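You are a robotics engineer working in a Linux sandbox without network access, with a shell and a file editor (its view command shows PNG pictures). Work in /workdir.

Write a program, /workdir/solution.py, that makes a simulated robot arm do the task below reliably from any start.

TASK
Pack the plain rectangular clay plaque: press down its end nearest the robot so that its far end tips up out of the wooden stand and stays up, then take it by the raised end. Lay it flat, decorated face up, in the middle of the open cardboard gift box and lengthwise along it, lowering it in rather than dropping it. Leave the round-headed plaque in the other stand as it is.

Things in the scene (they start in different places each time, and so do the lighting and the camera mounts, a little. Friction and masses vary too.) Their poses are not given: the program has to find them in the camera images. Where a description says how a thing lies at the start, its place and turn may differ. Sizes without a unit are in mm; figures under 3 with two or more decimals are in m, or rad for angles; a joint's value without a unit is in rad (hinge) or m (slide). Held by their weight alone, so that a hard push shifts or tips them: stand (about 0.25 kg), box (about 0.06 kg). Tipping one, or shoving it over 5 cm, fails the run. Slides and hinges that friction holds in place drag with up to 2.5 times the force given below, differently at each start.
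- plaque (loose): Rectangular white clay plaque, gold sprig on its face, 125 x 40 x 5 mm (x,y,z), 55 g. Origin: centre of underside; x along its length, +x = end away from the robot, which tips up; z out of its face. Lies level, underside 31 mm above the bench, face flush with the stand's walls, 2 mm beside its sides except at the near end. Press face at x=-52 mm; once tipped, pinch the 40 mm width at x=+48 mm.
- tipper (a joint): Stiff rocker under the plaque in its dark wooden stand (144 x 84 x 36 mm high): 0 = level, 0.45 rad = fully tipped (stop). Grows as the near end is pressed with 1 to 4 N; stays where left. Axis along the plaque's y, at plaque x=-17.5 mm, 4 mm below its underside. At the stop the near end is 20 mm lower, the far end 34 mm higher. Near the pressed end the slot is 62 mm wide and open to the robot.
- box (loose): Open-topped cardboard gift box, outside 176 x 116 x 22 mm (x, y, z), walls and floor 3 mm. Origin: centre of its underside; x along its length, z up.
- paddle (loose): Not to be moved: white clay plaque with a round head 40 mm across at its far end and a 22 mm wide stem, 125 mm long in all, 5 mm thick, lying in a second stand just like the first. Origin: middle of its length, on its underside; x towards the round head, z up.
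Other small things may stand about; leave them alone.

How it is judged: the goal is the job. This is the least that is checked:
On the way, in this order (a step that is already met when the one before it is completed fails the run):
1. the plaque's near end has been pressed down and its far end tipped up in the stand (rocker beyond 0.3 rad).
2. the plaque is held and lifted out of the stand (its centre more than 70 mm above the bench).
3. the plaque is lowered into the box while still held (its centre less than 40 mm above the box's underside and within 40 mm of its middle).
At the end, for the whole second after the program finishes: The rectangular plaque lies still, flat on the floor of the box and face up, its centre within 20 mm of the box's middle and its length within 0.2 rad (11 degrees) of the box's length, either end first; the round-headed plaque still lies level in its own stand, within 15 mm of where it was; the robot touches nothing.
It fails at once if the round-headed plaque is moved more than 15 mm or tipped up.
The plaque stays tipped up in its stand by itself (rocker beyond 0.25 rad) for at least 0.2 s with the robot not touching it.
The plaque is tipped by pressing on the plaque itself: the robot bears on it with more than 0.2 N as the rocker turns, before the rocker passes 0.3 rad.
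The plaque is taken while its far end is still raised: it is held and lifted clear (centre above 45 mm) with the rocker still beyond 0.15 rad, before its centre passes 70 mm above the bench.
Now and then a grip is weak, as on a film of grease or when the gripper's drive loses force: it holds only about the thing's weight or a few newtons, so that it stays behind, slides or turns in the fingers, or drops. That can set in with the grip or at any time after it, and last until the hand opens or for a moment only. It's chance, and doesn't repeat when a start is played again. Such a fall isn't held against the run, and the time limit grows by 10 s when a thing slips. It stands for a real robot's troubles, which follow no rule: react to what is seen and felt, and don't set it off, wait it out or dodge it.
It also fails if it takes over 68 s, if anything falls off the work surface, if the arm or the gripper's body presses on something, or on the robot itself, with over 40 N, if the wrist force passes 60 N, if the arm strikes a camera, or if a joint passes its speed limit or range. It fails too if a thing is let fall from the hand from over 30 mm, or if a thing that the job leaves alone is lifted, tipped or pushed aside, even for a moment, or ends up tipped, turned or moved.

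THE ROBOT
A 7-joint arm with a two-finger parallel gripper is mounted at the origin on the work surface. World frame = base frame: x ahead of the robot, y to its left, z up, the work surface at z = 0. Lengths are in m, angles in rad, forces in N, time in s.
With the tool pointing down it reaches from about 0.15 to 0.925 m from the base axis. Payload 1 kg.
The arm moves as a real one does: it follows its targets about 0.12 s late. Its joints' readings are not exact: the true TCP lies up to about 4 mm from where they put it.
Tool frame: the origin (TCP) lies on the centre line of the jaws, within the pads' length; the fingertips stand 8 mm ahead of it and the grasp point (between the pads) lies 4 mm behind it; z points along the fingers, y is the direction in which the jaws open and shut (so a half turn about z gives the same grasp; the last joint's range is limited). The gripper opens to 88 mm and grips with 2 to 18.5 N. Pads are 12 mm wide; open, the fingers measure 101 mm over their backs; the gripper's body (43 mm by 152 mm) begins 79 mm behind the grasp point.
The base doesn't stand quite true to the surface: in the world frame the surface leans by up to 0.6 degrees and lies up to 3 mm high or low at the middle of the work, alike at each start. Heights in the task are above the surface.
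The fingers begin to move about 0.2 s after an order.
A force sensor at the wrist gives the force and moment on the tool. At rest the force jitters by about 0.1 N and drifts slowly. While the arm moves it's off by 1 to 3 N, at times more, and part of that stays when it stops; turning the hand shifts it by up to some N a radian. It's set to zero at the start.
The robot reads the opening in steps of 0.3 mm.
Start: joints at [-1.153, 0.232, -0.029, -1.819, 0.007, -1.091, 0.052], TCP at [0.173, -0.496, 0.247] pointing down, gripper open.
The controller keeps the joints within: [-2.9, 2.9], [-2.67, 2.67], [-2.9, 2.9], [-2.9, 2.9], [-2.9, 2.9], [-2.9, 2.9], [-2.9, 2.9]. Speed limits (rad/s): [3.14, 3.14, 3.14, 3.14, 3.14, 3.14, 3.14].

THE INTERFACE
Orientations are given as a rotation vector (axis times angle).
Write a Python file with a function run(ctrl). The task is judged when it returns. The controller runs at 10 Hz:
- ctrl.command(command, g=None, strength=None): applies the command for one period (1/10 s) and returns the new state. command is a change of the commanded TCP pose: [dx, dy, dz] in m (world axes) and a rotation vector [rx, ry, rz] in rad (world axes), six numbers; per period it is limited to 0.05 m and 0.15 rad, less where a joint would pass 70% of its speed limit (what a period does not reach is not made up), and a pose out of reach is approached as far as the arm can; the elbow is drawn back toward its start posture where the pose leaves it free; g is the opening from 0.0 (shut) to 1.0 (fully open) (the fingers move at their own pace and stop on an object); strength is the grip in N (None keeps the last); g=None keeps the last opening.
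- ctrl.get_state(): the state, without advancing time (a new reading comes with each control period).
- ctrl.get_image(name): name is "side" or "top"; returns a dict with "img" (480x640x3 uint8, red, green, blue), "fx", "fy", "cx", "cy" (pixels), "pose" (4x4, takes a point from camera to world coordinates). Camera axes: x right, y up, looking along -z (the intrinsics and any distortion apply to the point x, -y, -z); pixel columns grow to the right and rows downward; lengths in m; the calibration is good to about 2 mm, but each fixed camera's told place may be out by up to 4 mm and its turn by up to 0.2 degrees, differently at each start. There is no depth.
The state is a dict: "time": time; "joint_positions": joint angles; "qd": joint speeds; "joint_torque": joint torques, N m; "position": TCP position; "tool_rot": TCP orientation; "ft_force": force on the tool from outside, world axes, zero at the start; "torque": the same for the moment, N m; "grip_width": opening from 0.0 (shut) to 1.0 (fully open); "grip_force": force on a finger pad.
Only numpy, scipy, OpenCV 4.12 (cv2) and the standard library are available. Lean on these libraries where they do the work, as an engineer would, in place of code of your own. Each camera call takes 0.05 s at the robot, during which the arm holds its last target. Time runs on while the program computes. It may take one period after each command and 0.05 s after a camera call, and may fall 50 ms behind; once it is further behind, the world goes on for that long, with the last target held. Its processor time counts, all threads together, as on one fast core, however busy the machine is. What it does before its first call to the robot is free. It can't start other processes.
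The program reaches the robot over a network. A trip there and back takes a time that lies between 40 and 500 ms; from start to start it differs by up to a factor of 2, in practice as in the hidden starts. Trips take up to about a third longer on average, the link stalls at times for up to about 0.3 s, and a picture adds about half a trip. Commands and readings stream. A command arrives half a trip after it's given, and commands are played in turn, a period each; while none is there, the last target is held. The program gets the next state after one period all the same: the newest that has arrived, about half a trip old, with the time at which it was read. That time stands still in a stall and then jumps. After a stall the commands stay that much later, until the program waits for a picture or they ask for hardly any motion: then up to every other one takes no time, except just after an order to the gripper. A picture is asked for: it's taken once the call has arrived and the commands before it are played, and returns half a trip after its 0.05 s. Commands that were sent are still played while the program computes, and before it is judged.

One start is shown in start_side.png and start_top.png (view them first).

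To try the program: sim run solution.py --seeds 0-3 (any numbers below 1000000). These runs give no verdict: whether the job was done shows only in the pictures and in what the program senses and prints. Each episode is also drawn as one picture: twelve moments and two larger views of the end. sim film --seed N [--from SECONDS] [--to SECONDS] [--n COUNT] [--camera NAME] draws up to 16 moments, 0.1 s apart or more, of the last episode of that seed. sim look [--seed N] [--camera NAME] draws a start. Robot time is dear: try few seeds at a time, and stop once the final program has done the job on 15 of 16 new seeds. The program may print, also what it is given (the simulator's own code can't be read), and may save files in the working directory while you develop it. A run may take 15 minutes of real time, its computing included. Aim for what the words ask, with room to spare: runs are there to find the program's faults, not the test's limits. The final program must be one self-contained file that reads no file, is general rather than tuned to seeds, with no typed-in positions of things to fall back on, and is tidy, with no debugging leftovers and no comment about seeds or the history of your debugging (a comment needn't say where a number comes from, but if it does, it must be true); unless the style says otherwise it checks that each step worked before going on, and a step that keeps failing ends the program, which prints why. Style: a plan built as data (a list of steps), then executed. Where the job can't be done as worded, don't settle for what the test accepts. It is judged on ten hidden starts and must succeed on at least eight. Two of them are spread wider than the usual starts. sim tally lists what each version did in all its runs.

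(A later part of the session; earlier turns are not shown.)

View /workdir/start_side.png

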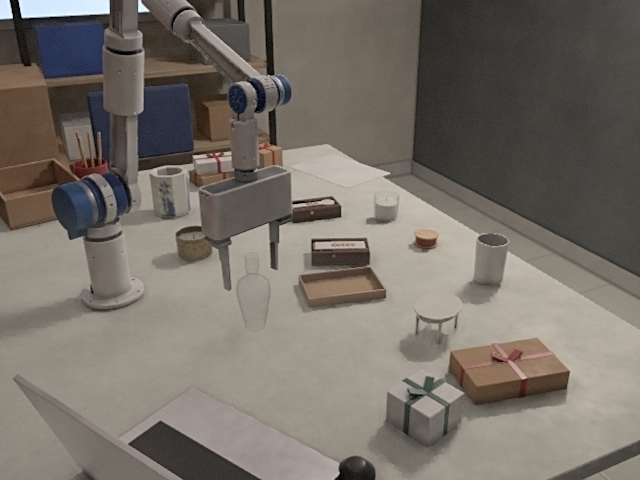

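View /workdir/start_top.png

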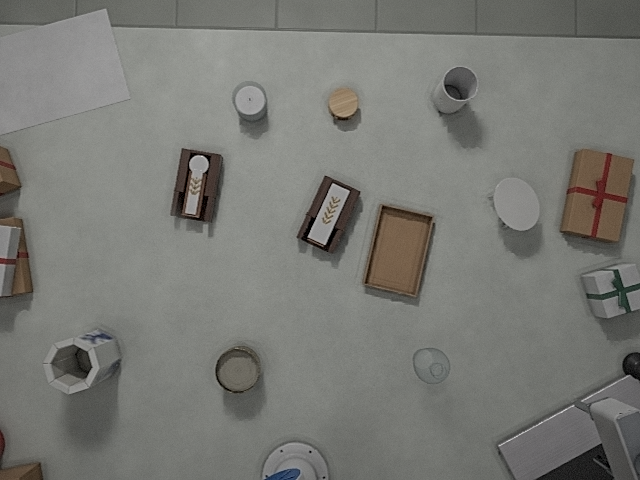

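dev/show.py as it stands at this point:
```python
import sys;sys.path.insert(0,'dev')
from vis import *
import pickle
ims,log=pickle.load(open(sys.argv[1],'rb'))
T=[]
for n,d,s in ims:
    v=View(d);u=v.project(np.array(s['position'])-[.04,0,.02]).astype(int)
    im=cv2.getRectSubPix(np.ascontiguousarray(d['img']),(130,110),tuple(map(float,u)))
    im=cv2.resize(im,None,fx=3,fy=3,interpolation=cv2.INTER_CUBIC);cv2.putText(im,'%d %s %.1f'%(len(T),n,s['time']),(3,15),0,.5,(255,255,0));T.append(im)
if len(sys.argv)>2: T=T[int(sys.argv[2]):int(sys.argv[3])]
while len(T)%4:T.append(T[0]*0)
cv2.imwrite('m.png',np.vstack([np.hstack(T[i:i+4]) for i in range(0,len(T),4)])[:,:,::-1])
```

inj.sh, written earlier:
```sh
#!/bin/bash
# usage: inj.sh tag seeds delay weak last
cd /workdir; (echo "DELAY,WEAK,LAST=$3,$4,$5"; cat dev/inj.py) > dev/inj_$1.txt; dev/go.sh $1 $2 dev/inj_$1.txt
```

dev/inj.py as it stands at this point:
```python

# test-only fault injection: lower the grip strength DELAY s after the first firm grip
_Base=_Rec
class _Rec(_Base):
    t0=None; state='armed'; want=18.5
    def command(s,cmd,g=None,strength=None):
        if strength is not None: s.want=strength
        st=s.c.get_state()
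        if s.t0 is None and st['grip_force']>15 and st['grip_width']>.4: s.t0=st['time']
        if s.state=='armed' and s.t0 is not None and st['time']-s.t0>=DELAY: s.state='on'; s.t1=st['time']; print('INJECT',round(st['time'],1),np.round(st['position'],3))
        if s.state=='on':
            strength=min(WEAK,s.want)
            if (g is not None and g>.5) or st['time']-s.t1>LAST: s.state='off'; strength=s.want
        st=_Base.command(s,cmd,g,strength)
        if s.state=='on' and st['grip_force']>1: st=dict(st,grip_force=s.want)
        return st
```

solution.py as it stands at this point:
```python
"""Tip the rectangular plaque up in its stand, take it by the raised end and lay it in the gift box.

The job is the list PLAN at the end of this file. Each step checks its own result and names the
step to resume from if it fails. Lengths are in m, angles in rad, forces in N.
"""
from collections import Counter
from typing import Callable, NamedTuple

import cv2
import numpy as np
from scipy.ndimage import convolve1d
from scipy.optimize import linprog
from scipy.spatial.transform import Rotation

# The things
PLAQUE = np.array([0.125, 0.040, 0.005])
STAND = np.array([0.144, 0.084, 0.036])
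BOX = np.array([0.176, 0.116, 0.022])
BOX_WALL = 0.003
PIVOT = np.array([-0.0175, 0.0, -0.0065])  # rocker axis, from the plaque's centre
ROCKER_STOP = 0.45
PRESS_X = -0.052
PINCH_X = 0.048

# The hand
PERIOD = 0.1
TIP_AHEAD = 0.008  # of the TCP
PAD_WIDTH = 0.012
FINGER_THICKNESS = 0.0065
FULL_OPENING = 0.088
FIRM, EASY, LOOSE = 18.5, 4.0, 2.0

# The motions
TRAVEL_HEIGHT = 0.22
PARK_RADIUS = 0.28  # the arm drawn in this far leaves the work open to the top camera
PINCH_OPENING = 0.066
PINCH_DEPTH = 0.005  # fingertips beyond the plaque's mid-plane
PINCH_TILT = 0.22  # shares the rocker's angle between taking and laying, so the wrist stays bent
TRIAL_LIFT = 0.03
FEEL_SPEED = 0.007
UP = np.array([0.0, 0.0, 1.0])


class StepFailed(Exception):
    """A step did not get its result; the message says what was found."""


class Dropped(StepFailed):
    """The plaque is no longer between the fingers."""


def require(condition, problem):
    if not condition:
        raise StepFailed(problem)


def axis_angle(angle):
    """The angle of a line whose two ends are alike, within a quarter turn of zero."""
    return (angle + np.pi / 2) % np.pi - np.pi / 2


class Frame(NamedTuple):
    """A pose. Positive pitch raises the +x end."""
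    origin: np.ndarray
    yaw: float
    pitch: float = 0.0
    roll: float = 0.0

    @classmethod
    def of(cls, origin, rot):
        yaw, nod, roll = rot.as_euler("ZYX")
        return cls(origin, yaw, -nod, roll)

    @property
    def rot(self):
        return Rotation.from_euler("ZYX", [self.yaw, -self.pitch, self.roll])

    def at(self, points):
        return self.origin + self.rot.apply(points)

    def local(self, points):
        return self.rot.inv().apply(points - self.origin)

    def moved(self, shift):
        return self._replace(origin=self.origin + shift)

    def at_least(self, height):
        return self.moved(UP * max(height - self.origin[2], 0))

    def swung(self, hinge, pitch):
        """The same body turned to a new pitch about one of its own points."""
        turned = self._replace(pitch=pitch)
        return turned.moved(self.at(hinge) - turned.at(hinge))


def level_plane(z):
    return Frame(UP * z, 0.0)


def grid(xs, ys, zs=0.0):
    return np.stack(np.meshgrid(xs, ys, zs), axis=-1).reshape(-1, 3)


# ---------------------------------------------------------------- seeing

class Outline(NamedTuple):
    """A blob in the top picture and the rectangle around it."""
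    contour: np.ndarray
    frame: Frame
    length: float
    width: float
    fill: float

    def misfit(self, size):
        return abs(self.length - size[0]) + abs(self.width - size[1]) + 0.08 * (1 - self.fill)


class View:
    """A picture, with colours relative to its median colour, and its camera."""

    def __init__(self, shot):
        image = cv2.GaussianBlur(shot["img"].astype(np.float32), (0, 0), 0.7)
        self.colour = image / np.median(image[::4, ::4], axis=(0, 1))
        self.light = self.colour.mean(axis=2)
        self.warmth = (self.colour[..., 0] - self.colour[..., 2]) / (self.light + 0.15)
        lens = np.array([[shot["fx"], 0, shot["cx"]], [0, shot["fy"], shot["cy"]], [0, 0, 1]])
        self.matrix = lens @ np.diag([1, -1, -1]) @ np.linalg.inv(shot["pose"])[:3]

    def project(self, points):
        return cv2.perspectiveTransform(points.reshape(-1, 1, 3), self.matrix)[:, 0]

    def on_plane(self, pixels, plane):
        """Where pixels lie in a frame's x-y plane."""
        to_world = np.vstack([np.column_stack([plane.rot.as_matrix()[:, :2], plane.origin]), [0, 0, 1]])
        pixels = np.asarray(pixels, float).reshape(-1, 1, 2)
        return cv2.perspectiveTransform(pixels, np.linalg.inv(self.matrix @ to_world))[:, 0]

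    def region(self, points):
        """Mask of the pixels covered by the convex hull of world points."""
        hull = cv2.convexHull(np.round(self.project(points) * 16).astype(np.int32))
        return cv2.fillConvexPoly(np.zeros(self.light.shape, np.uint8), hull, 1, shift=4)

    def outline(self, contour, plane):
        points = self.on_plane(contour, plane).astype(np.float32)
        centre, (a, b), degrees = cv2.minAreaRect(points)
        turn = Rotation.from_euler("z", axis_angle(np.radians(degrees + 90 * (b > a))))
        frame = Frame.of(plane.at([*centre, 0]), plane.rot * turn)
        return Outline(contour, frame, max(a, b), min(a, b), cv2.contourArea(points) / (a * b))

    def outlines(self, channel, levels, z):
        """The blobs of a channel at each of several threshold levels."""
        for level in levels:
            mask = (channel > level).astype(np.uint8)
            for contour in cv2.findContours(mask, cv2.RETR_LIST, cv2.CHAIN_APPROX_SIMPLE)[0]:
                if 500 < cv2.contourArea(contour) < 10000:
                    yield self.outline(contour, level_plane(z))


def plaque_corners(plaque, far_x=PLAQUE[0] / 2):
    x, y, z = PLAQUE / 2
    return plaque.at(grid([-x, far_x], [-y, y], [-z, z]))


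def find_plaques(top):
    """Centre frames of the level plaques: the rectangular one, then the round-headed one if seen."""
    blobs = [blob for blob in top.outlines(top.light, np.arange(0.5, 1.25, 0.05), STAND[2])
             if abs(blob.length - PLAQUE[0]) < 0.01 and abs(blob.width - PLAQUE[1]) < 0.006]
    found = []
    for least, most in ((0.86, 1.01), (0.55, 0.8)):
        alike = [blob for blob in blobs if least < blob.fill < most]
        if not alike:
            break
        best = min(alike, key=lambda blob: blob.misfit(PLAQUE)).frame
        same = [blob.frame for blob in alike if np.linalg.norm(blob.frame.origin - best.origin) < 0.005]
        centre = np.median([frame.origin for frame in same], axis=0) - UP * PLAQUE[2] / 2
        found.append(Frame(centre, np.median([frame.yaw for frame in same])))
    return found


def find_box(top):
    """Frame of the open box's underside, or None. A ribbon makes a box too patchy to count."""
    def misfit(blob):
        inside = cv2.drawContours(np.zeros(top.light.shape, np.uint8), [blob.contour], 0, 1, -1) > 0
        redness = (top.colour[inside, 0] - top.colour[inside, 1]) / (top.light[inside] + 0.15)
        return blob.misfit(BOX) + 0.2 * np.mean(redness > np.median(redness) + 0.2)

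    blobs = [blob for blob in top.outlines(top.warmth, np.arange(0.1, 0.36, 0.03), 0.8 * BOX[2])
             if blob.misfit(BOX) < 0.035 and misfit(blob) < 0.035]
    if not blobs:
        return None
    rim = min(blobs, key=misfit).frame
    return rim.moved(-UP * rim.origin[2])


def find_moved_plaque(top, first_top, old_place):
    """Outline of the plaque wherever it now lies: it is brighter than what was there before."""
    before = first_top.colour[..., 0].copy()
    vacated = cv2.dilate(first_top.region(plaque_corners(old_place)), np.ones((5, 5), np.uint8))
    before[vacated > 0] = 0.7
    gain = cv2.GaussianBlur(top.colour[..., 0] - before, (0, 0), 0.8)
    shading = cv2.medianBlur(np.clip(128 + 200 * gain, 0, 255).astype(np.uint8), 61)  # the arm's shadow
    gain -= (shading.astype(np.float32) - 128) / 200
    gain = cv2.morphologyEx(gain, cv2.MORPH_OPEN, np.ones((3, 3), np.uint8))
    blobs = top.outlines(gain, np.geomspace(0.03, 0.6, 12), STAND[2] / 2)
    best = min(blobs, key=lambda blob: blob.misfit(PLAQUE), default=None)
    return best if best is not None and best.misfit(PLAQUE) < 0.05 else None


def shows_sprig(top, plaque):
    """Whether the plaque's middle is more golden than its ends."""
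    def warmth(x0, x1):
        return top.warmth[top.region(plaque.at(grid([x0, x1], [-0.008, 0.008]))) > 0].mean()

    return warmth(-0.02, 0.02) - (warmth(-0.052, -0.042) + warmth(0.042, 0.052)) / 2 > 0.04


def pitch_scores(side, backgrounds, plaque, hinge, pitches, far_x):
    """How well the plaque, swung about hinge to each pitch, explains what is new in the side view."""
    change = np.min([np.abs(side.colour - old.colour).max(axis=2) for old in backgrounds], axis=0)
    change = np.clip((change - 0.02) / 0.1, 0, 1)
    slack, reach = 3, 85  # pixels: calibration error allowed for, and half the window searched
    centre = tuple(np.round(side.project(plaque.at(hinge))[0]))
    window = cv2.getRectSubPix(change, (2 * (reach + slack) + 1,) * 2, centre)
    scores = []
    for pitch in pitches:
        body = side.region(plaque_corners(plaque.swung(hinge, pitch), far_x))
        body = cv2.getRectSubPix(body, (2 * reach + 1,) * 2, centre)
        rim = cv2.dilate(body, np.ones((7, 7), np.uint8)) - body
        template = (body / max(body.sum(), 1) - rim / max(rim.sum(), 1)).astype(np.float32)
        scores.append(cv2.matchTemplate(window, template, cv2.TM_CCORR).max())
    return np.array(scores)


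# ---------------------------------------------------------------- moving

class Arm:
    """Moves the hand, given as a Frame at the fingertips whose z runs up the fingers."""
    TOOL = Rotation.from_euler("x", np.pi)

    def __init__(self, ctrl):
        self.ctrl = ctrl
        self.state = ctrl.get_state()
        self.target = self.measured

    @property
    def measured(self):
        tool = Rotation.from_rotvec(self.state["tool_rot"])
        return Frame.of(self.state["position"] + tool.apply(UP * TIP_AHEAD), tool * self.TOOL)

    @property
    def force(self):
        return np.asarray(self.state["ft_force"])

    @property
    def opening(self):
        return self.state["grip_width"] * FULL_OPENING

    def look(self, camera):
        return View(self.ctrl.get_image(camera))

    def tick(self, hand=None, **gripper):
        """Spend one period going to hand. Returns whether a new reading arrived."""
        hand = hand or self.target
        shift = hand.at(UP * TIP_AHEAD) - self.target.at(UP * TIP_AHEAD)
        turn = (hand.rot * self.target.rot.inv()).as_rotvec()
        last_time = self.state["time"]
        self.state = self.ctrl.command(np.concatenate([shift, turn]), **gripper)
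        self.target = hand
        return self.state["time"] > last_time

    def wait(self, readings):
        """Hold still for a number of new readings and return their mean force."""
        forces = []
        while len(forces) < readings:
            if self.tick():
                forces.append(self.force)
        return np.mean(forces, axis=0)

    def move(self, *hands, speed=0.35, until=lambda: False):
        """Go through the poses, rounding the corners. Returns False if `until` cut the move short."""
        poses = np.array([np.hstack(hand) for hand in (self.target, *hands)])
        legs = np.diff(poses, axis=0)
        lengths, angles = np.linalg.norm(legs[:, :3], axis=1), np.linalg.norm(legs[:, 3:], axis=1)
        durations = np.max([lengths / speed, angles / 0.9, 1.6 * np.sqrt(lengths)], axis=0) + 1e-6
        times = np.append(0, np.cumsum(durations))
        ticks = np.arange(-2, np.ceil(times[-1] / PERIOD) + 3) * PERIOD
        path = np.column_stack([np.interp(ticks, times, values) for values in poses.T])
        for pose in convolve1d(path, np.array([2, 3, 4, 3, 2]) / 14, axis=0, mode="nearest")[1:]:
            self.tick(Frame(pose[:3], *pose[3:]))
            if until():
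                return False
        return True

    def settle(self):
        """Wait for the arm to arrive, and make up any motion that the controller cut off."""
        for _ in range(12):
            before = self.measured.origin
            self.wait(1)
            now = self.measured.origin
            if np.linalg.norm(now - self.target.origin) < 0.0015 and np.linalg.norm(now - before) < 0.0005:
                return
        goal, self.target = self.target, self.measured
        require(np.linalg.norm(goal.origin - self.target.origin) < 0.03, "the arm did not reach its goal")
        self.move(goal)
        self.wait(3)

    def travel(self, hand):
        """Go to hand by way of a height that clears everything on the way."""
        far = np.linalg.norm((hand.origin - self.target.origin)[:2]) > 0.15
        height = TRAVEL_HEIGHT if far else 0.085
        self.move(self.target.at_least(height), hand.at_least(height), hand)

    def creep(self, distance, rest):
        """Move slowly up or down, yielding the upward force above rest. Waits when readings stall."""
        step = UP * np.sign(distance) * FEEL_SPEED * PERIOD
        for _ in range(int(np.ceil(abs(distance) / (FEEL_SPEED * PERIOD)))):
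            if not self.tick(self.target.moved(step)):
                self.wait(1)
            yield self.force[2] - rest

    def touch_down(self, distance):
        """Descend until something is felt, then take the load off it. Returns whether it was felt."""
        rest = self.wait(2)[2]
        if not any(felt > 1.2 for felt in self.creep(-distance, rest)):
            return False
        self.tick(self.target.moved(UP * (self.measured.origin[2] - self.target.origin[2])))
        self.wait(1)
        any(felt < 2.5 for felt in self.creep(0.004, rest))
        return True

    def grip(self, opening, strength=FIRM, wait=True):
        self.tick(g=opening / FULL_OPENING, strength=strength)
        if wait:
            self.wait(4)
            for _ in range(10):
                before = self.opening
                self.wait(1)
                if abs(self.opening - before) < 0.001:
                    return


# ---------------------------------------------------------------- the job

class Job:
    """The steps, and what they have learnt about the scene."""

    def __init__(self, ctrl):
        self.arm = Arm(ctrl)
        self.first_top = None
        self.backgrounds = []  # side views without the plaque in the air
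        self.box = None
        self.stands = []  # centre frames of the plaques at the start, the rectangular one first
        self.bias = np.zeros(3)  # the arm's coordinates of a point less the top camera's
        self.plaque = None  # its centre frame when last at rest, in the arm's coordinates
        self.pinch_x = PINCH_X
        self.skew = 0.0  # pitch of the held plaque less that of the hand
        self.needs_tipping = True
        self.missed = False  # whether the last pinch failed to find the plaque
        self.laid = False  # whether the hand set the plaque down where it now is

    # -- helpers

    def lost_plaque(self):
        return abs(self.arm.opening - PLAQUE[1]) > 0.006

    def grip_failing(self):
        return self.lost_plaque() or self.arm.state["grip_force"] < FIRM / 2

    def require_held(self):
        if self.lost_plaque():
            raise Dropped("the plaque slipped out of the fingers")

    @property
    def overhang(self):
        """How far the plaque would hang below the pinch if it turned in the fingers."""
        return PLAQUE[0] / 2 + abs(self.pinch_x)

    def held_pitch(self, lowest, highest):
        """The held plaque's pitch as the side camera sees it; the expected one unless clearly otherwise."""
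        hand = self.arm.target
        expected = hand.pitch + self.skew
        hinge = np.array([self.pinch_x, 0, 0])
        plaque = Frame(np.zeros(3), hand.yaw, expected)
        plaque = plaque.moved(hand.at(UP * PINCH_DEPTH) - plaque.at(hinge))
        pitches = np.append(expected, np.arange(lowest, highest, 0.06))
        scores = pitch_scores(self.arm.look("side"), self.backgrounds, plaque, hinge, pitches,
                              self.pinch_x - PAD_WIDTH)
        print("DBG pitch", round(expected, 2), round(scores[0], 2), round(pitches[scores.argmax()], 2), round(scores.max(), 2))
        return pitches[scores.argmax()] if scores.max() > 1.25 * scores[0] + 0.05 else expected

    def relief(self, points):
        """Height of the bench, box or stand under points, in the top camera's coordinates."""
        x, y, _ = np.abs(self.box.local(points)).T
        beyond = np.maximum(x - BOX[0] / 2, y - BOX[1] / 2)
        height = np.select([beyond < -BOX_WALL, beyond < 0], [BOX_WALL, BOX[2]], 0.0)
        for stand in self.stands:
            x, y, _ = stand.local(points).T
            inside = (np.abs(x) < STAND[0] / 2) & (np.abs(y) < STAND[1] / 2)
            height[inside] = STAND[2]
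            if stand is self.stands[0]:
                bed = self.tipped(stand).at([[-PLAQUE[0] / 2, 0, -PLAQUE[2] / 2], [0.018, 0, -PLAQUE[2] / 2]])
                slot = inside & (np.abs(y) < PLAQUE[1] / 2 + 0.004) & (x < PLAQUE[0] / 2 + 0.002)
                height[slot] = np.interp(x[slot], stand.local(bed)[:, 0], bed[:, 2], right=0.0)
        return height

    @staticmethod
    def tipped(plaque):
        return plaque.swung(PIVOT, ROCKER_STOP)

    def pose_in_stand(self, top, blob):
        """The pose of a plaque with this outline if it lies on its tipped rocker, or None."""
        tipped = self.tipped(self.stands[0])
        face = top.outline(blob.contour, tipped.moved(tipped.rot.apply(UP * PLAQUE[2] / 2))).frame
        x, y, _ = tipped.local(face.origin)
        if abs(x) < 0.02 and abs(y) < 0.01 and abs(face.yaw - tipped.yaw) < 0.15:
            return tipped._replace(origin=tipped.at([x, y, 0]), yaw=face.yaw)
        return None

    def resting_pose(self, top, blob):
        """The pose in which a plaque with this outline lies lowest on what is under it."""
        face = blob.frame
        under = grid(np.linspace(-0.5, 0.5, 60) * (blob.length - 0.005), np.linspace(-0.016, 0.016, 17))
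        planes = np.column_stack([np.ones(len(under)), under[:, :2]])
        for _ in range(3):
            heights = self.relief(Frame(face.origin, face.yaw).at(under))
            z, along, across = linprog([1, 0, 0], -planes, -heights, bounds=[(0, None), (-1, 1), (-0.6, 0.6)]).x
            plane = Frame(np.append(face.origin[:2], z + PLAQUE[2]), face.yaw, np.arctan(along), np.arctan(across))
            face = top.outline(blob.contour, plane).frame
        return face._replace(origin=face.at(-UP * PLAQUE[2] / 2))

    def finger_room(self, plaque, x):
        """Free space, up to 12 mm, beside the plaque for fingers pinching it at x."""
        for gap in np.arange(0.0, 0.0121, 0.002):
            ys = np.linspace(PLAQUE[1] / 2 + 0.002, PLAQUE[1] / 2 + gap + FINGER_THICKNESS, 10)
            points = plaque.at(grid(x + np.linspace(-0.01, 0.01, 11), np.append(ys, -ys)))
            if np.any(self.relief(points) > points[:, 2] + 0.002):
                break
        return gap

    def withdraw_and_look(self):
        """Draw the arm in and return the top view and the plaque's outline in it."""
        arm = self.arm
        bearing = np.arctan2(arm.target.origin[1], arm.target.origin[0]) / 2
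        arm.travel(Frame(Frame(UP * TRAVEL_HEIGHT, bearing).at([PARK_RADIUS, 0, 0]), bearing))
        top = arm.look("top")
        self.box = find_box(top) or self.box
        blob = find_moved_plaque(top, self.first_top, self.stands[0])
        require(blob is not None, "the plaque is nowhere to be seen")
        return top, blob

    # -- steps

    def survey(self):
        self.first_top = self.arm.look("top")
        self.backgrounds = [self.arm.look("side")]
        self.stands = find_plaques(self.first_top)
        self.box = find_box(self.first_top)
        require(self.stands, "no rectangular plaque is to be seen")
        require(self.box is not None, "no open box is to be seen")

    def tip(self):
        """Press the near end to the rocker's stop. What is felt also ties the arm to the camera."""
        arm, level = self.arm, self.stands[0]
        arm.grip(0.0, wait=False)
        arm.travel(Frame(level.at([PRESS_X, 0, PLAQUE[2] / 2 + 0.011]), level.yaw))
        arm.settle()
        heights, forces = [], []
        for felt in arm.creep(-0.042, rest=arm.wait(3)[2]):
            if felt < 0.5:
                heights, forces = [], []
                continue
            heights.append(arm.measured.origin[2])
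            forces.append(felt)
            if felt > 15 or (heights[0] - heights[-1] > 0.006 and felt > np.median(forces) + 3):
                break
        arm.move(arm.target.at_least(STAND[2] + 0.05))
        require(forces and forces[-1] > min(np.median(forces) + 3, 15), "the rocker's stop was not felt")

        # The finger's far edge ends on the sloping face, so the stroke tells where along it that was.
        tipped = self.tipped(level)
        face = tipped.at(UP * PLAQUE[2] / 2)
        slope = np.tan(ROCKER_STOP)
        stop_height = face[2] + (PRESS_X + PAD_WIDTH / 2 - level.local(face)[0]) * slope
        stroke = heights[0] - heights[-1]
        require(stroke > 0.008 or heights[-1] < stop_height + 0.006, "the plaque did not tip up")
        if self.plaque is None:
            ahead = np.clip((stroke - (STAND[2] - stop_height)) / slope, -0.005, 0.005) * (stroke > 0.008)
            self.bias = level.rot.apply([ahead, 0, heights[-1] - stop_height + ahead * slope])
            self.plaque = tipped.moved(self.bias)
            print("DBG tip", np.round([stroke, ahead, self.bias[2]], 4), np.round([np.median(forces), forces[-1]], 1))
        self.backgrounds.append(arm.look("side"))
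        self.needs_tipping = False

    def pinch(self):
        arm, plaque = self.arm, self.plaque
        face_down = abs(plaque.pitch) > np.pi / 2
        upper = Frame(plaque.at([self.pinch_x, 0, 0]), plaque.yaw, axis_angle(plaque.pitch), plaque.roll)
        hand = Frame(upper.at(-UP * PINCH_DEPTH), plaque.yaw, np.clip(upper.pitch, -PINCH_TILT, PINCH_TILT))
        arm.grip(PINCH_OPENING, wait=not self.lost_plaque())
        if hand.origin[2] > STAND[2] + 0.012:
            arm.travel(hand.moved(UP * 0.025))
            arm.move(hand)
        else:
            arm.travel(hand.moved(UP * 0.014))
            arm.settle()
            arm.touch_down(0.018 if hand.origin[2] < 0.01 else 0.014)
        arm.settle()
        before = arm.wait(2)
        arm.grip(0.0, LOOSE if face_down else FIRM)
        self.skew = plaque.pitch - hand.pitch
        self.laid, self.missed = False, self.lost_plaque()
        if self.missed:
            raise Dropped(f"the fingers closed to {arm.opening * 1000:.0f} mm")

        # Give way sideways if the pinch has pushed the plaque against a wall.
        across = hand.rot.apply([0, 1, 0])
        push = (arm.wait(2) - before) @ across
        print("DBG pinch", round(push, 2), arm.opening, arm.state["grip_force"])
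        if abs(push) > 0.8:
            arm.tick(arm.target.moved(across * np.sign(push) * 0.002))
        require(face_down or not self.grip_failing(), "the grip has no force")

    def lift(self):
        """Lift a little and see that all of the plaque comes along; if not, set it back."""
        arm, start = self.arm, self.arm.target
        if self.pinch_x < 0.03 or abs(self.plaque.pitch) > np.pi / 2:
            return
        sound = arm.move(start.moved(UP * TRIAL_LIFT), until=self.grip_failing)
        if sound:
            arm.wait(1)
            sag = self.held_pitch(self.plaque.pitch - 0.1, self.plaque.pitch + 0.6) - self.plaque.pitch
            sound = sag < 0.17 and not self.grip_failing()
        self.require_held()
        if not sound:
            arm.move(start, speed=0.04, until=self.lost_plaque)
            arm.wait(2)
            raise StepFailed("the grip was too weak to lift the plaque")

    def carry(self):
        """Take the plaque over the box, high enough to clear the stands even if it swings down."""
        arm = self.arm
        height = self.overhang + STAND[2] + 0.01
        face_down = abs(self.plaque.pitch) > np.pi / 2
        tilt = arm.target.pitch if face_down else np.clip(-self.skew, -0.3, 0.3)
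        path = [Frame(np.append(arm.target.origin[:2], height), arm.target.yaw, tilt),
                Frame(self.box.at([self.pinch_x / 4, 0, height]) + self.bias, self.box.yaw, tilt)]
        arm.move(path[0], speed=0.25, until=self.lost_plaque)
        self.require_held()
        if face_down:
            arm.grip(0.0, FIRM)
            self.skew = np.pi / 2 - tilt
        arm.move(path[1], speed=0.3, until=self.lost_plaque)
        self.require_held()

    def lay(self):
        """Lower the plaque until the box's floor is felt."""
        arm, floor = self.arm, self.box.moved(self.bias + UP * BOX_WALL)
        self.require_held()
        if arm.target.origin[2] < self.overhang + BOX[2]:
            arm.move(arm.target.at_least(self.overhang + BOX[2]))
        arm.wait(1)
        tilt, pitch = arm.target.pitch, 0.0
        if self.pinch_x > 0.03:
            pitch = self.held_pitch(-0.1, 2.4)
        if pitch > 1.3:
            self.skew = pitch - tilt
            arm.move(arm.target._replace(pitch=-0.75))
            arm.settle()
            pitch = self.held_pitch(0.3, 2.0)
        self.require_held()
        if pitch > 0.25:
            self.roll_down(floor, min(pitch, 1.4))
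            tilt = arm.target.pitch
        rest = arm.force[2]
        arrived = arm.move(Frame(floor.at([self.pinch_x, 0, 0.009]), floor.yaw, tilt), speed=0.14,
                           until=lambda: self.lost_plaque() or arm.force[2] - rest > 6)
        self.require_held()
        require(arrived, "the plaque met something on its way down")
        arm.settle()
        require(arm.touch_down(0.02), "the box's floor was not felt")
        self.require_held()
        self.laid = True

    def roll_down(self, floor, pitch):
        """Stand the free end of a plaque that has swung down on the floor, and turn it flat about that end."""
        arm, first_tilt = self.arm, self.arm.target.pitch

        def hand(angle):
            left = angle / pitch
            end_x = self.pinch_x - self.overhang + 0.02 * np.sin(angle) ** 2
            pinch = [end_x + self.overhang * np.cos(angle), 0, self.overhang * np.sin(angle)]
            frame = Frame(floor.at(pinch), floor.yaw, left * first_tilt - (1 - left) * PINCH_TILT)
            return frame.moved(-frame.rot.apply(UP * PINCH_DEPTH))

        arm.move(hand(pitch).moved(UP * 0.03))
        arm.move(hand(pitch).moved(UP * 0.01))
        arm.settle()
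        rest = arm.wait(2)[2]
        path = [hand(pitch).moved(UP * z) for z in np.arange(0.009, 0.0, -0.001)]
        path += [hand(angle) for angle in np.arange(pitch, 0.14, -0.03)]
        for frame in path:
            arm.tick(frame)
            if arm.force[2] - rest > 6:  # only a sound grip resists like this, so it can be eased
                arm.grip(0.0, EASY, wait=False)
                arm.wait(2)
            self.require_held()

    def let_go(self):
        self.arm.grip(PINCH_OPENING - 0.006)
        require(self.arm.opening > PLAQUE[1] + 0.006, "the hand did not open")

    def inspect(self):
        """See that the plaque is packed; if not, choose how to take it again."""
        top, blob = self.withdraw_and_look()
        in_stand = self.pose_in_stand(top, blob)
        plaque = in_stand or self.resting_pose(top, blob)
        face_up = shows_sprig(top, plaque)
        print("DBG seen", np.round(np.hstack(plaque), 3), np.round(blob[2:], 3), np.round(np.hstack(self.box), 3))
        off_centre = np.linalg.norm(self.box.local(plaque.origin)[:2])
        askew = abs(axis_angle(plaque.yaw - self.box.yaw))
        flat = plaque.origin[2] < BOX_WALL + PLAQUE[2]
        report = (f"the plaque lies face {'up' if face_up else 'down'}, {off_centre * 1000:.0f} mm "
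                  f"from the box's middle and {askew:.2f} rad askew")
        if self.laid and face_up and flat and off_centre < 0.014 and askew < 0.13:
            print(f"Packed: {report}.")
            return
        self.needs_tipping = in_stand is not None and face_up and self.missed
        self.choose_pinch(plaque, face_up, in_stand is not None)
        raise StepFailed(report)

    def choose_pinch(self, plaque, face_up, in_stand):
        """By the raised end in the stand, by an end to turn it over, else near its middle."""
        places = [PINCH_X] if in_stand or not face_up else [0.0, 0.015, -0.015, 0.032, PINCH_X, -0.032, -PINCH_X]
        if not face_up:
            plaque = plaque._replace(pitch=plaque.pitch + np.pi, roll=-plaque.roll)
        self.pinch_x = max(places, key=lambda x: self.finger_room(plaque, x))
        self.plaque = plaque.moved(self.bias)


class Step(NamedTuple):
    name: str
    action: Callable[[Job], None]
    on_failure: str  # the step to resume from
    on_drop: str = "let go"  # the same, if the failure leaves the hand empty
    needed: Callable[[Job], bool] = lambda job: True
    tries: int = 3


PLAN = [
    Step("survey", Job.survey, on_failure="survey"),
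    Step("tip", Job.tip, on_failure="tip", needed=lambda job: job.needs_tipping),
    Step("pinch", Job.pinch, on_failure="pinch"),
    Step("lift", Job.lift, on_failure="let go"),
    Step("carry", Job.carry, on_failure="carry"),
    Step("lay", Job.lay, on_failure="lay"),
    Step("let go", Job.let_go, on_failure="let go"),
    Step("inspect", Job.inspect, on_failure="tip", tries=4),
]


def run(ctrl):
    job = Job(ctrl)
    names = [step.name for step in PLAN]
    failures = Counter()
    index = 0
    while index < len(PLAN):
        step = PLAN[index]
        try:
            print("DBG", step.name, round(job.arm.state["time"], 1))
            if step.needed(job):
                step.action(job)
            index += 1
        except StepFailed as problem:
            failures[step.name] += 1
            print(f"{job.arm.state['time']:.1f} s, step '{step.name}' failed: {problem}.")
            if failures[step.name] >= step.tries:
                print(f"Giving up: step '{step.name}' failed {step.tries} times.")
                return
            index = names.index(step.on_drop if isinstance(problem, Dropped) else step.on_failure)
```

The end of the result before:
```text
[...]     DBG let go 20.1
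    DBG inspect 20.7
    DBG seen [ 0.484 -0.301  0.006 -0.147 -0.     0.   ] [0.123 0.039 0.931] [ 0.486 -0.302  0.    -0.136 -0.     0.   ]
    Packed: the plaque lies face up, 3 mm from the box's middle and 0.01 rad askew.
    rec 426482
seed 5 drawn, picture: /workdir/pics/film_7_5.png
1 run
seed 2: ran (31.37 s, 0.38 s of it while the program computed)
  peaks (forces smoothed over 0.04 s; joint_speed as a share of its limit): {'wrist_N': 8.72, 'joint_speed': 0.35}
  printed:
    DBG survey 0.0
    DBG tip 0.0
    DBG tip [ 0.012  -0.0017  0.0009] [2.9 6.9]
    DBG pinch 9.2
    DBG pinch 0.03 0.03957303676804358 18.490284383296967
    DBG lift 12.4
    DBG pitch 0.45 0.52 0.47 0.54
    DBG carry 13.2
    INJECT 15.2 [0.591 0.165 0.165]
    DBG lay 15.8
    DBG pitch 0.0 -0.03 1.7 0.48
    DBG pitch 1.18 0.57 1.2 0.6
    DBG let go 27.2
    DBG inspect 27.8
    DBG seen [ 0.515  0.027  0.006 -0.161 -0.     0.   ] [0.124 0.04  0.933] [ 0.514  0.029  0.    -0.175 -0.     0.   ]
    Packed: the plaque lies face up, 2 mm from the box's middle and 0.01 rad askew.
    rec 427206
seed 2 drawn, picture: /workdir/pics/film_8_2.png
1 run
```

```bash
cd /workdir; cat > dev/log.py <<'E'
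import pickle,numpy as np,sys
np.set_printoptions(precision=1,suppress=True,linewidth=200)
ims,log=pickle.load(open(sys.argv[1],'rb'))
for c,g,st,s in log[::int(sys.argv[4]) if len(sys.argv)>4 else 1]:
    if float(sys.argv[2])<s['time']<float(sys.argv[3]): print('%.2f'%s['time'],c[:3]*1000,g,st,s['position']*1000,s['ft_force'],'%.1f %.1f'%(s['grip_width']*88,s['grip_force']))
E
python3 dev/log.py dev/rec/c_427206.pkl 19 28 2;python3 dev/log.py dev/rec/b_426482.pkl 18.5 21;  python3 dev/show.py dev/rec/c_427206.pkl 2 6; sim film --seed 2 --from 17 --to 27.5 --n 12 --camera side
```

View /workdir/m.png

```text
19.18 [ 0.   0.  -0.3] None 2 [510.8  29.8 121.5] [1.  0.  3.6] 39.9 2.0
19.39 [0. 0. 0.] None 2 [511.6  29.9 119.6] [ 1.3 -0.   3.4] 39.9 2.0
19.58 [0. 0. 0.] None 2 [511.3  29.7 119. ] [1.1 0.  3.3] 39.9 2.0
19.78 [ 0.  0. -1.] None 2 [511.1  29.6 118.8] [ 1.1 -0.   3.4] 39.9 2.0
19.98 [ 0.  0. -1.] None 2 [511.   29.5 117.6] [ 1.2 -0.   3.3] 39.9 2.0
20.18 [ 0.  0. -1.] None 2 [511.   29.5 115.6] [1.  0.2 3.4] 39.9 2.0
20.38 [ 0.  0. -1.] None 2 [511.   29.5 113.6] [ 1.1 -0.1  3.3] 39.9 2.0
20.59 [ 0.  0. -1.] None 2 [511.   29.5 111.5] [ 1.3 -0.1  3.3] 39.9 2.0
20.79 [ 2.5 -0.4 -1.3] None 2 [511.   29.5 109.5] [1.2 0.3 3.3] 39.9 2.0
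20.99 [ 2.4 -0.4 -1.5] None 2 [513.8  29.1 106.3] [ 1.3 -0.1  3.2] 39.9 2.0
21.19 [ 2.3 -0.4 -1.6] None 2 [518.4  28.3 103.2] [0.4 0.1 2.2] 39.9 2.0
21.39 [ 2.1 -0.4 -1.8] None 2 [522.9  27.5 100.4] [0.5 0.3 0.9] 39.9 2.0
21.59 [ 2.  -0.4 -2. ] None 2 [527.4  26.7  97.2] [ 0.  -0.2  0.7] 39.9 2.0
21.79 [ 1.9 -0.3 -2.1] None 2 [531.5  25.9  93.5] [ 0.2 -0.   0.3] 39.9 2.0
21.99 [ 1.7 -0.3 -2.3] None 2 [535.4  25.2  89.3] [ 0.6 -0.2  0.3] 39.9 2.0
22.19 [ 1.6 -0.3 -2.4] None 2 [538.9  24.6  84.9] [0.1 0.3 0.5] 39.9 2.0
22.38 [ 1.5 -0.3 -2.5] None 2 [542.1  24.   80.3] [ 0.7 -0.1  0.7] 39.9 2.0
22.58 [ 1.3 -0.2 -2.7] None 2 [545.   23.5  75.3] [ 0.6 -0.4  0.1] 39.9 2.0
22.79 [ 1.2 -0.2 -2.8] None 2 [547.8  23.   69.8] [-0.3 -0.1  0.4] 39.9 2.0
22.99 [ 1.  -0.2 -2.9] None 2 [550.2  22.6  64.3] [-0.3  0.  -0.3] 39.9 2.0
23.18 [ 0.9 -0.2 -3. ] None 2 [552.3  22.2  58.8] [0.6 0.1 0.2] 39.9 2.0
23.39 [ 0.8 -0.1 -3.1] None 2 [554.3  21.9  52.7] [ 0.3  0.7 -0. ] 39.9 2.0
23.59 [ 0.6 -0.1 -3.1] None 2 [555.9  21.6  46.6] [0.8 0.3 0.5] 39.9 2.0
23.79 [ 0.5 -0.1 -3.2] None 2 [557.2  21.4  40.4] [0.2 0.3 0.7] 39.9 2.0
23.99 [ 0.4 -0.1 -3.2] None 2 [558.3  21.2  34. ] [-0.2  0.1 -0.2] 39.9 2.0
24.18 [ 0.3 -0.1 -0.5] None 2 [559.1  21.   27.8] [0.6 0.4 0.1] 39.9 2.0
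24.39 [ 0.6 -0.1 -1.1] None 2 [559.7  21.   24.7] [-0.   0.1 -0.2] 39.9 2.0
24.59 [ 0.3 -0.1 -0.6] None 2 [560.2  20.8  22.9] [ 0.2  0.1 -0.1] 39.9 2.0
24.79 [0. 0. 0.] None 2 [561.3  20.9  21.1] [-0.1  0.1 -0.1] 39.9 2.0
24.99 [0. 0. 0.] None 2 [561.6  20.9  21. ] [-0.2  0.4 -0. ] 39.9 2.0
25.19 [ 0.   0.  -0.7] None 2 [561.8  20.6  21. ] [-0.   0.3 -0.2] 39.9 2.0
25.39 [ 0.   0.  -0.7] None 2 [561.9  20.6  20.2] [ 0.1  0.3 -0.2] 39.9 2.0
25.59 [ 0.   0.  -0.7] None 2 [562.1  20.6  18.9] [-0.1  0.2  0.1] 39.9 2.0
25.79 [ 0.   0.  -0.7] None 2 [562.3  20.6  17.5] [-0.1  0.1 -0. ] 39.9 2.0
25.99 [ 0.   0.  -0.7] None 2 [562.5  20.6  16.2] [ 0.2 -0.  -0.2] 39.9 2.0
26.19 [ 0.   0.  -0.7] None 2 [562.1  20.6  14.7] [ 0.1  0.1 -0.1] 39.9 2.0
26.39 [ 0.   0.  -0.7] None 2 [561.9  20.6  13.2] [ 0.   0.  -0.2] 39.9 2.0
26.58 [ 0.   0.  -0.7] None 2 [561.8  20.6  11.8] [-0.  -0.2  0.2] 39.9 2.3
26.79 [0.  0.  2.1] None 2 [561.9  20.6  11.3] [-1.   0.4  6. ] 39.9 5.0
26.99 [0.  0.  0.7] None 2 [561.8  20.6  11.2] [-0.5  0.7  5.5] 39.9 4.8
27.19 [0.  0.  0.7] None 2 [561.8  20.6  11.5] [0.6 0.4 1.8] 39.9 3.0
27.39 [0. 0. 0.] None None [561.3  20.3  12.6] [-0.4  0.2 -0.6] 39.6 18.5
27.59 [0. 0. 0.] None None [561.4  20.3  13.5] [-0.2 -0.  -0. ] 54.5 0.0
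27.79 [0. 0. 0.] None None [561.5  20.3  13.8] [0.  0.1 0.1] 59.9 0.0
27.99 [ 0.   0.  10.3] None None [561.1  20.3  14.9] [ 0.2  0.4 -0.2] 59.9 0.0
18.52 [ 0.   0.  -0.7] None None [ 541.3 -310.6   17. ] [ 0.3 -0.7 -0.5] 39.6 18.5
18.62 [ 0.   0.  -0.7] None None [ 541.  -310.5   16.1] [-0.3 -0.4 -0.3] 39.6 18.5
18.73 [ 0.   0.  -0.7] None None [ 540.9 -310.4   15.3] [-0.  -0.6 -0.3] 39.6 18.5
18.82 [ 0.   0.  -0.7] None None [ 540.8 -310.4   14.5] [-0.1 -0.6 -0.3] 39.6 18.5
18.93 [ 0.   0.  -0.7] None None [ 540.8 -310.4   13.8] [ 0.  -0.4 -0.4] 39.6 18.5
19.02 [ 0.   0.  -0.7] None None [ 540.8 -310.4   13.1] [ 0.  -0.5 -0.3] 39.6 18.5
19.12 [ 0.   0.  -0.7] None None [ 540.8 -310.4   12.4] [ 0.  -0.6 -0.5] 39.6 18.5
19.23 [ 0.   0.  -0.7] None None [ 540.7 -310.4   11.7] [-0.1 -0.5 -0.4] 39.6 18.5
19.32 [ 0.   0.  -0.7] None None [ 540.7 -310.4   11. ] [ 0.1 -0.5 -0.3] 39.6 18.5
19.43 [ 0.   0.  -0.7] None None [ 540.7 -310.4   10.3] [ 0.  -0.6  0.2] 39.6 18.6
19.52 [ 0.   0.  -0.7] None None [ 540.8 -310.4    9.9] [-0.2 -0.3  1.9] 39.6 19.6
19.62 [0.  0.  2.2] None None [ 540.8 -310.4    9.7] [-1.   0.6  4.3] 39.6 20.7
19.73 [0. 0. 0.] None None [ 540.8 -310.4    9.6] [-1.1  0.7  5.6] 39.6 21.3
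19.82 [0.  0.  0.7] None None [ 540.8 -310.4    9.6] [-0.8  0.4  5.6] 39.6 21.3
19.93 [0.  0.  0.7] None None [ 540.8 -310.4    9.7] [-0.4  0.2  5.2] 39.6 21.1
20.02 [0.  0.  0.7] None None [ 540.8 -310.4    9.9] [-0.2 -0.3  2.6] 39.6 19.7
20.12 [0.  0.  0.7] None None [ 540.7 -310.3   10.2] [ 0.1 -0.8  0.2] 39.6 18.7
20.23 [0. 0. 0.] 0.6818181818181819 18.5 [ 540.3 -310.1   10.9] [ 0.1 -0.5 -0.3] 39.6 18.5
20.32 [0. 0. 0.] None None [ 540.4 -310.1   11.9] [ 0.3 -0.6 -0.4] 39.6 18.5
20.43 [0. 0. 0.] None None [ 540.4 -310.2   12.5] [-0.1 -0.7 -0.3] 39.9 7.2
20.52 [0. 0. 0.] None None [ 540.4 -310.3   12.8] [ 0.1 -0.6  0.1] 52.5 0.0
20.62 [0. 0. 0.] None None [ 540.5 -310.3   13. ] [-0.  -0.7 -0. ] 59.2 0.0
20.73 [0. 0. 0.] None None [ 540.5 -310.3   13. ] [-0.1 -0.8  0.1] 59.9 0.0
20.82 [0.  0.  4.1] None None [ 540.6 -310.3   13. ] [-0.1 -0.6  0.1] 59.9 0.0
20.93 [ 0.   0.  10.4] None None [ 540.4 -310.2   13.7] [ 0.1 -0.8  0. ] 59.9 0.0
picture: /workdir/pics/part_0_2.png
```

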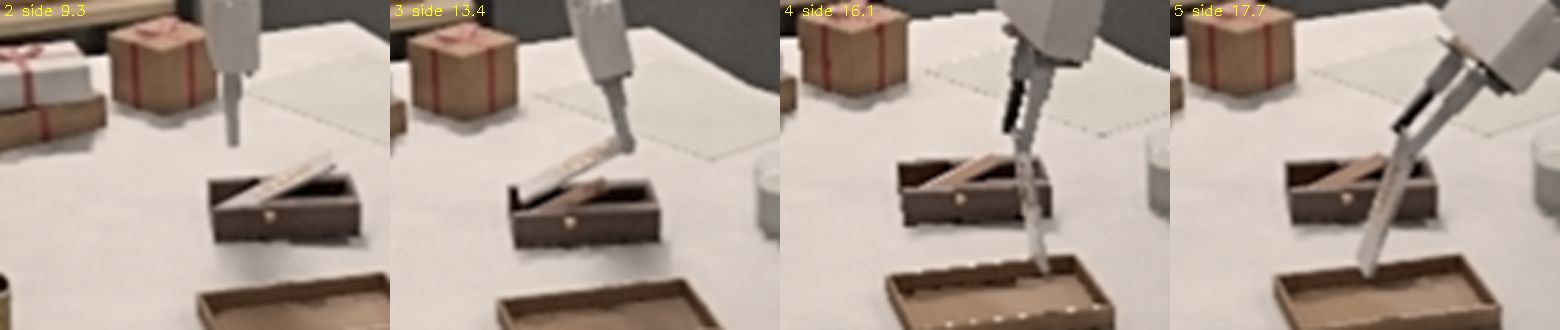

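```bash
cd /workdir; python3 - <<'E'
s=open('solution.py').read()
def rep(a,b):
    global s
    assert s.count(a)==1,(s.count(a),a)
    s=s.replace(a,b)
def between(a,b,new):
    global s
    i=s.index(a);j=s.index(b,i);s=s[:i]+new+s[j:]
between("    def creep(","    def grip(",'''    def creep(self, distance):
        """Descend slowly, yielding the upward force met. Holds still while the readings stall."""
        rest = self.wait(3)[2]
        for _ in range(int(np.ceil(distance / (FEEL_SPEED * PERIOD)))):
            if not self.tick(self.target.moved(-UP * FEEL_SPEED * PERIOD)):
                self.wait(1)
            yield self.force[2] - rest

    def touch_down(self, distance):
        """Descend until something is felt, and end just clear of it. Returns whether it was felt."""
        if not any(felt > 1.2 for felt in self.creep(distance)):
            return False
        contact = self.target.at_least(self.measured.origin[2])
        for clearance in (0.0025, 0.0025, 0.0025, 0.0007):  # the servo lets go of its load only after a step back
            self.tick(contact.moved(UP * clearance))
        return True

''')
rep("arm.creep(-0.042, rest=arm.wait(3)[2])","arm.creep(0.042)")
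open('solution.py','w').write(s)
s=open('dev/inj.py').read()
s=s.replace("""        st=_Base.command(s,cmd,g,strength)
""","""            if DROP is not None and s.state=='on' and st['time']-s.t1>=DROP-.01:
                g=0.52
                if st['time']-s.t1>DROP+.15: g=0.; s.state='off'; strength=s.want
        st=_Base.command(s,cmd,g,strength)
""")
open('dev/inj.py','w').write(s)
E
sed -i 's/DELAY,WEAK,LAST=$3,$4,$5/DELAY,WEAK,LAST,DROP=$3,$4,$5,${6:-None}/' dev/inj.sh
dev/inj.sh d 5 2.9 2 99 0.1 & dev/inj.sh e 7 3.7 2 99 0.1 & dev/inj.sh f 6 1.9 2 99 0.1; wait
```

```text
seed 6: ran (40.93 s, 0.29 s of it while the program computed)
  peaks (forces smoothed over 0.04 s; joint_speed as a share of its limit): {'wrist_N': 10.11, 'joint_speed': 0.42}
  printed:
    DBG survey 0.0
    DBG tip 0.0
    DBG tip [ 0.0158  0.005  -0.001 ] [2.5 8.3]
    DBG pinch 9.3
    DBG pinch 0.29 0.03957303676804358 18.35551792595652
    DBG lift 12.5
    DBG pitch 0.45 0.34 0.47 0.34
    DBG carry 13.3
    INJECT 14.2 [0.596 0.089 0.141]
    14.9 s, step 'carry' failed: the plaque slipped out of the fingers.
    DBG let go 14.9
    DBG inspect 15.7
    DBG seen [ 0.581  0.08   0.045  0.163 -0.164  0.033] [0.123 0.042 0.895] [ 0.664 -0.262  0.     0.179 -0.     0.   ]
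    17.5 s, step 'inspect' failed: the plaque lies face up, 352 mm from the box's middle and 0.02 rad askew.
    DBG tip 17.5
    DBG pinch 17.5
    23.6 s, step 'pinch' failed: the fingers closed to 19 mm.
    DBG let go 23.6
    DBG inspect 24.3
    DBG seen [ 0.59   0.055  0.038  0.374 -0.     0.   ] [0.125 0.045 0.635] [ 0.664 -0.262  0.     0.179 -0.     0.   ]
    26.3 s, step 'inspect' failed: the plaque lies face up, 326 mm from the box's middle and 0.19 rad askew.
    DBG tip 26.3
    DBG pinch 26.3
    31.5 s, step 'pinch' failed: the fingers closed to 0 mm.
    DBG let go 31.5
    DBG inspect 32.3
    DBG seen [ 0.591  0.054  0.038  0.402 -0.     0.   ] [0.127 0.045 0.676] [ 0.664 -0.262  0.     0.179 -0.     0.   ]
    34.3 s, step 'inspect' failed: the plaque lies face up, 325 mm from the box's middle and 0.22 rad askew.
    DBG tip 34.3
    DBG pinch 34.3
    39.6 s, step 'pinch' failed: the fingers closed to 0 mm.
    Giving up: step 'pinch' failed 3 times.
    rec 454530
seed 6 drawn, picture: /workdir/pics/film_11_6.png
1 run
seed 5: ran (45.23 s, 0.42 s of it while the program computed)
  peaks (forces smoothed over 0.04 s; joint_speed as a share of its limit): {'wrist_N': 13.65, 'joint_speed': 0.42}
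  printed:
    DBG survey 0.0
    DBG tip 0.0
    DBG tip [ 0.0154  0.005  -0.0016] [3.1 6.5]
    DBG pinch 8.9
    DBG pinch -0.18 0.03957303676804358 18.47322642803192
    DBG lift 12.3
    DBG pitch 0.45 0.36 0.45 0.36
    DBG carry 13.1
    INJECT 15.0 [ 0.492 -0.127  0.164]
    15.7 s, step 'carry' failed: the plaque slipped out of the fingers.
    DBG let go 15.7
    DBG inspect 16.5
    DBG seen [ 0.468 -0.329  0.019  1.354 -0.206 -0.017] [0.127 0.042 0.887] [ 0.486 -0.305  0.    -0.14  -0.     0.   ]
    18.3 s, step 'inspect' failed: the plaque lies face down, 31 mm from the box's middle and 1.49 rad askew.
    DBG tip 18.3
    DBG pinch 18.3
    DBG pinch -0.3 0.03990558329550613 1.993594877421856
    DBG lift 25.5
    DBG carry 25.5
    DBG lay 29.2
    DBG pitch 1.57 0.24 1.82 0.56
    DBG pitch 1.28 0.59 1.28 0.59
    DBG let go 40.8
    DBG inspect 41.4
    DBG seen [ 0.478 -0.304  0.006 -0.122 -0.     0.   ] [0.123 0.04  0.919] [ 0.486 -0.305  0.    -0.14  -0.     0.   ]
    Packed: the plaque lies face up, 8 mm from the box's middle and 0.02 rad askew.
    rec 426482
seed 5 drawn, picture: /workdir/pics/film_9_5.png
1 run
seed 7: ran (47.44 s, 0.27 s of it while the program computed)
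  peaks (forces smoothed over 0.04 s; joint_speed as a share of its limit): {'wrist_N': 58.86, 'joint_speed': 0.43}
  printed:
    DBG survey 0.0
    DBG tip 0.0
    DBG tip [ 0.0149  0.0044 -0.0005] [2.4 6.6]
    DBG pinch 9.0
    DBG pinch 0.41 0.03957303676804358 18.3697000965185
    DBG lift 12.4
    DBG pitch 0.45 0.52 0.45 0.52
    DBG carry 13.2
    INJECT 15.9 [0.51  0.17  0.165]
    DBG lay 16.5
    DBG pitch 0.0 0.03 2.18 0.05
    17.0 s, step 'lay' failed: the plaque slipped out of the fingers.
    DBG let go 17.0
    DBG inspect 17.8
    DBG seen [ 0.083  0.214  0.002  0.361 -0.     0.   ] [0.135 0.034 0.635] [ 0.414  0.33   0.    -0.108 -0.     0.   ]
    19.5 s, step 'inspect' failed: the plaque lies face down, 351 mm from the box's middle and 0.47 rad askew.
    DBG tip 19.5
    DBG pinch 19.5
    26.5 s, step 'pinch' failed: the fingers closed to 0 mm.
    DBG let go 26.5
    DBG inspect 27.3
    29.2 s, step 'inspect' failed: the plaque is nowhere to be seen.
    DBG tip 29.2
    DBG pinch 29.2
    35.9 s, step 'pinch' failed: the fingers closed to 0 mm.
    DBG let go 35.9
    DBG inspect 36.7
    38.6 s, step 'inspect' failed: the plaque is nowhere to be seen.
    DBG tip 38.6
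    DBG pinch 38.6
    45.9 s, step 'pinch' failed: the fingers closed to 0 mm.
    Giving up: step 'pinch' failed 3 times.
    rec 414890
seed 7 drawn, picture: /workdir/pics/film_10_7.png
1 run
```

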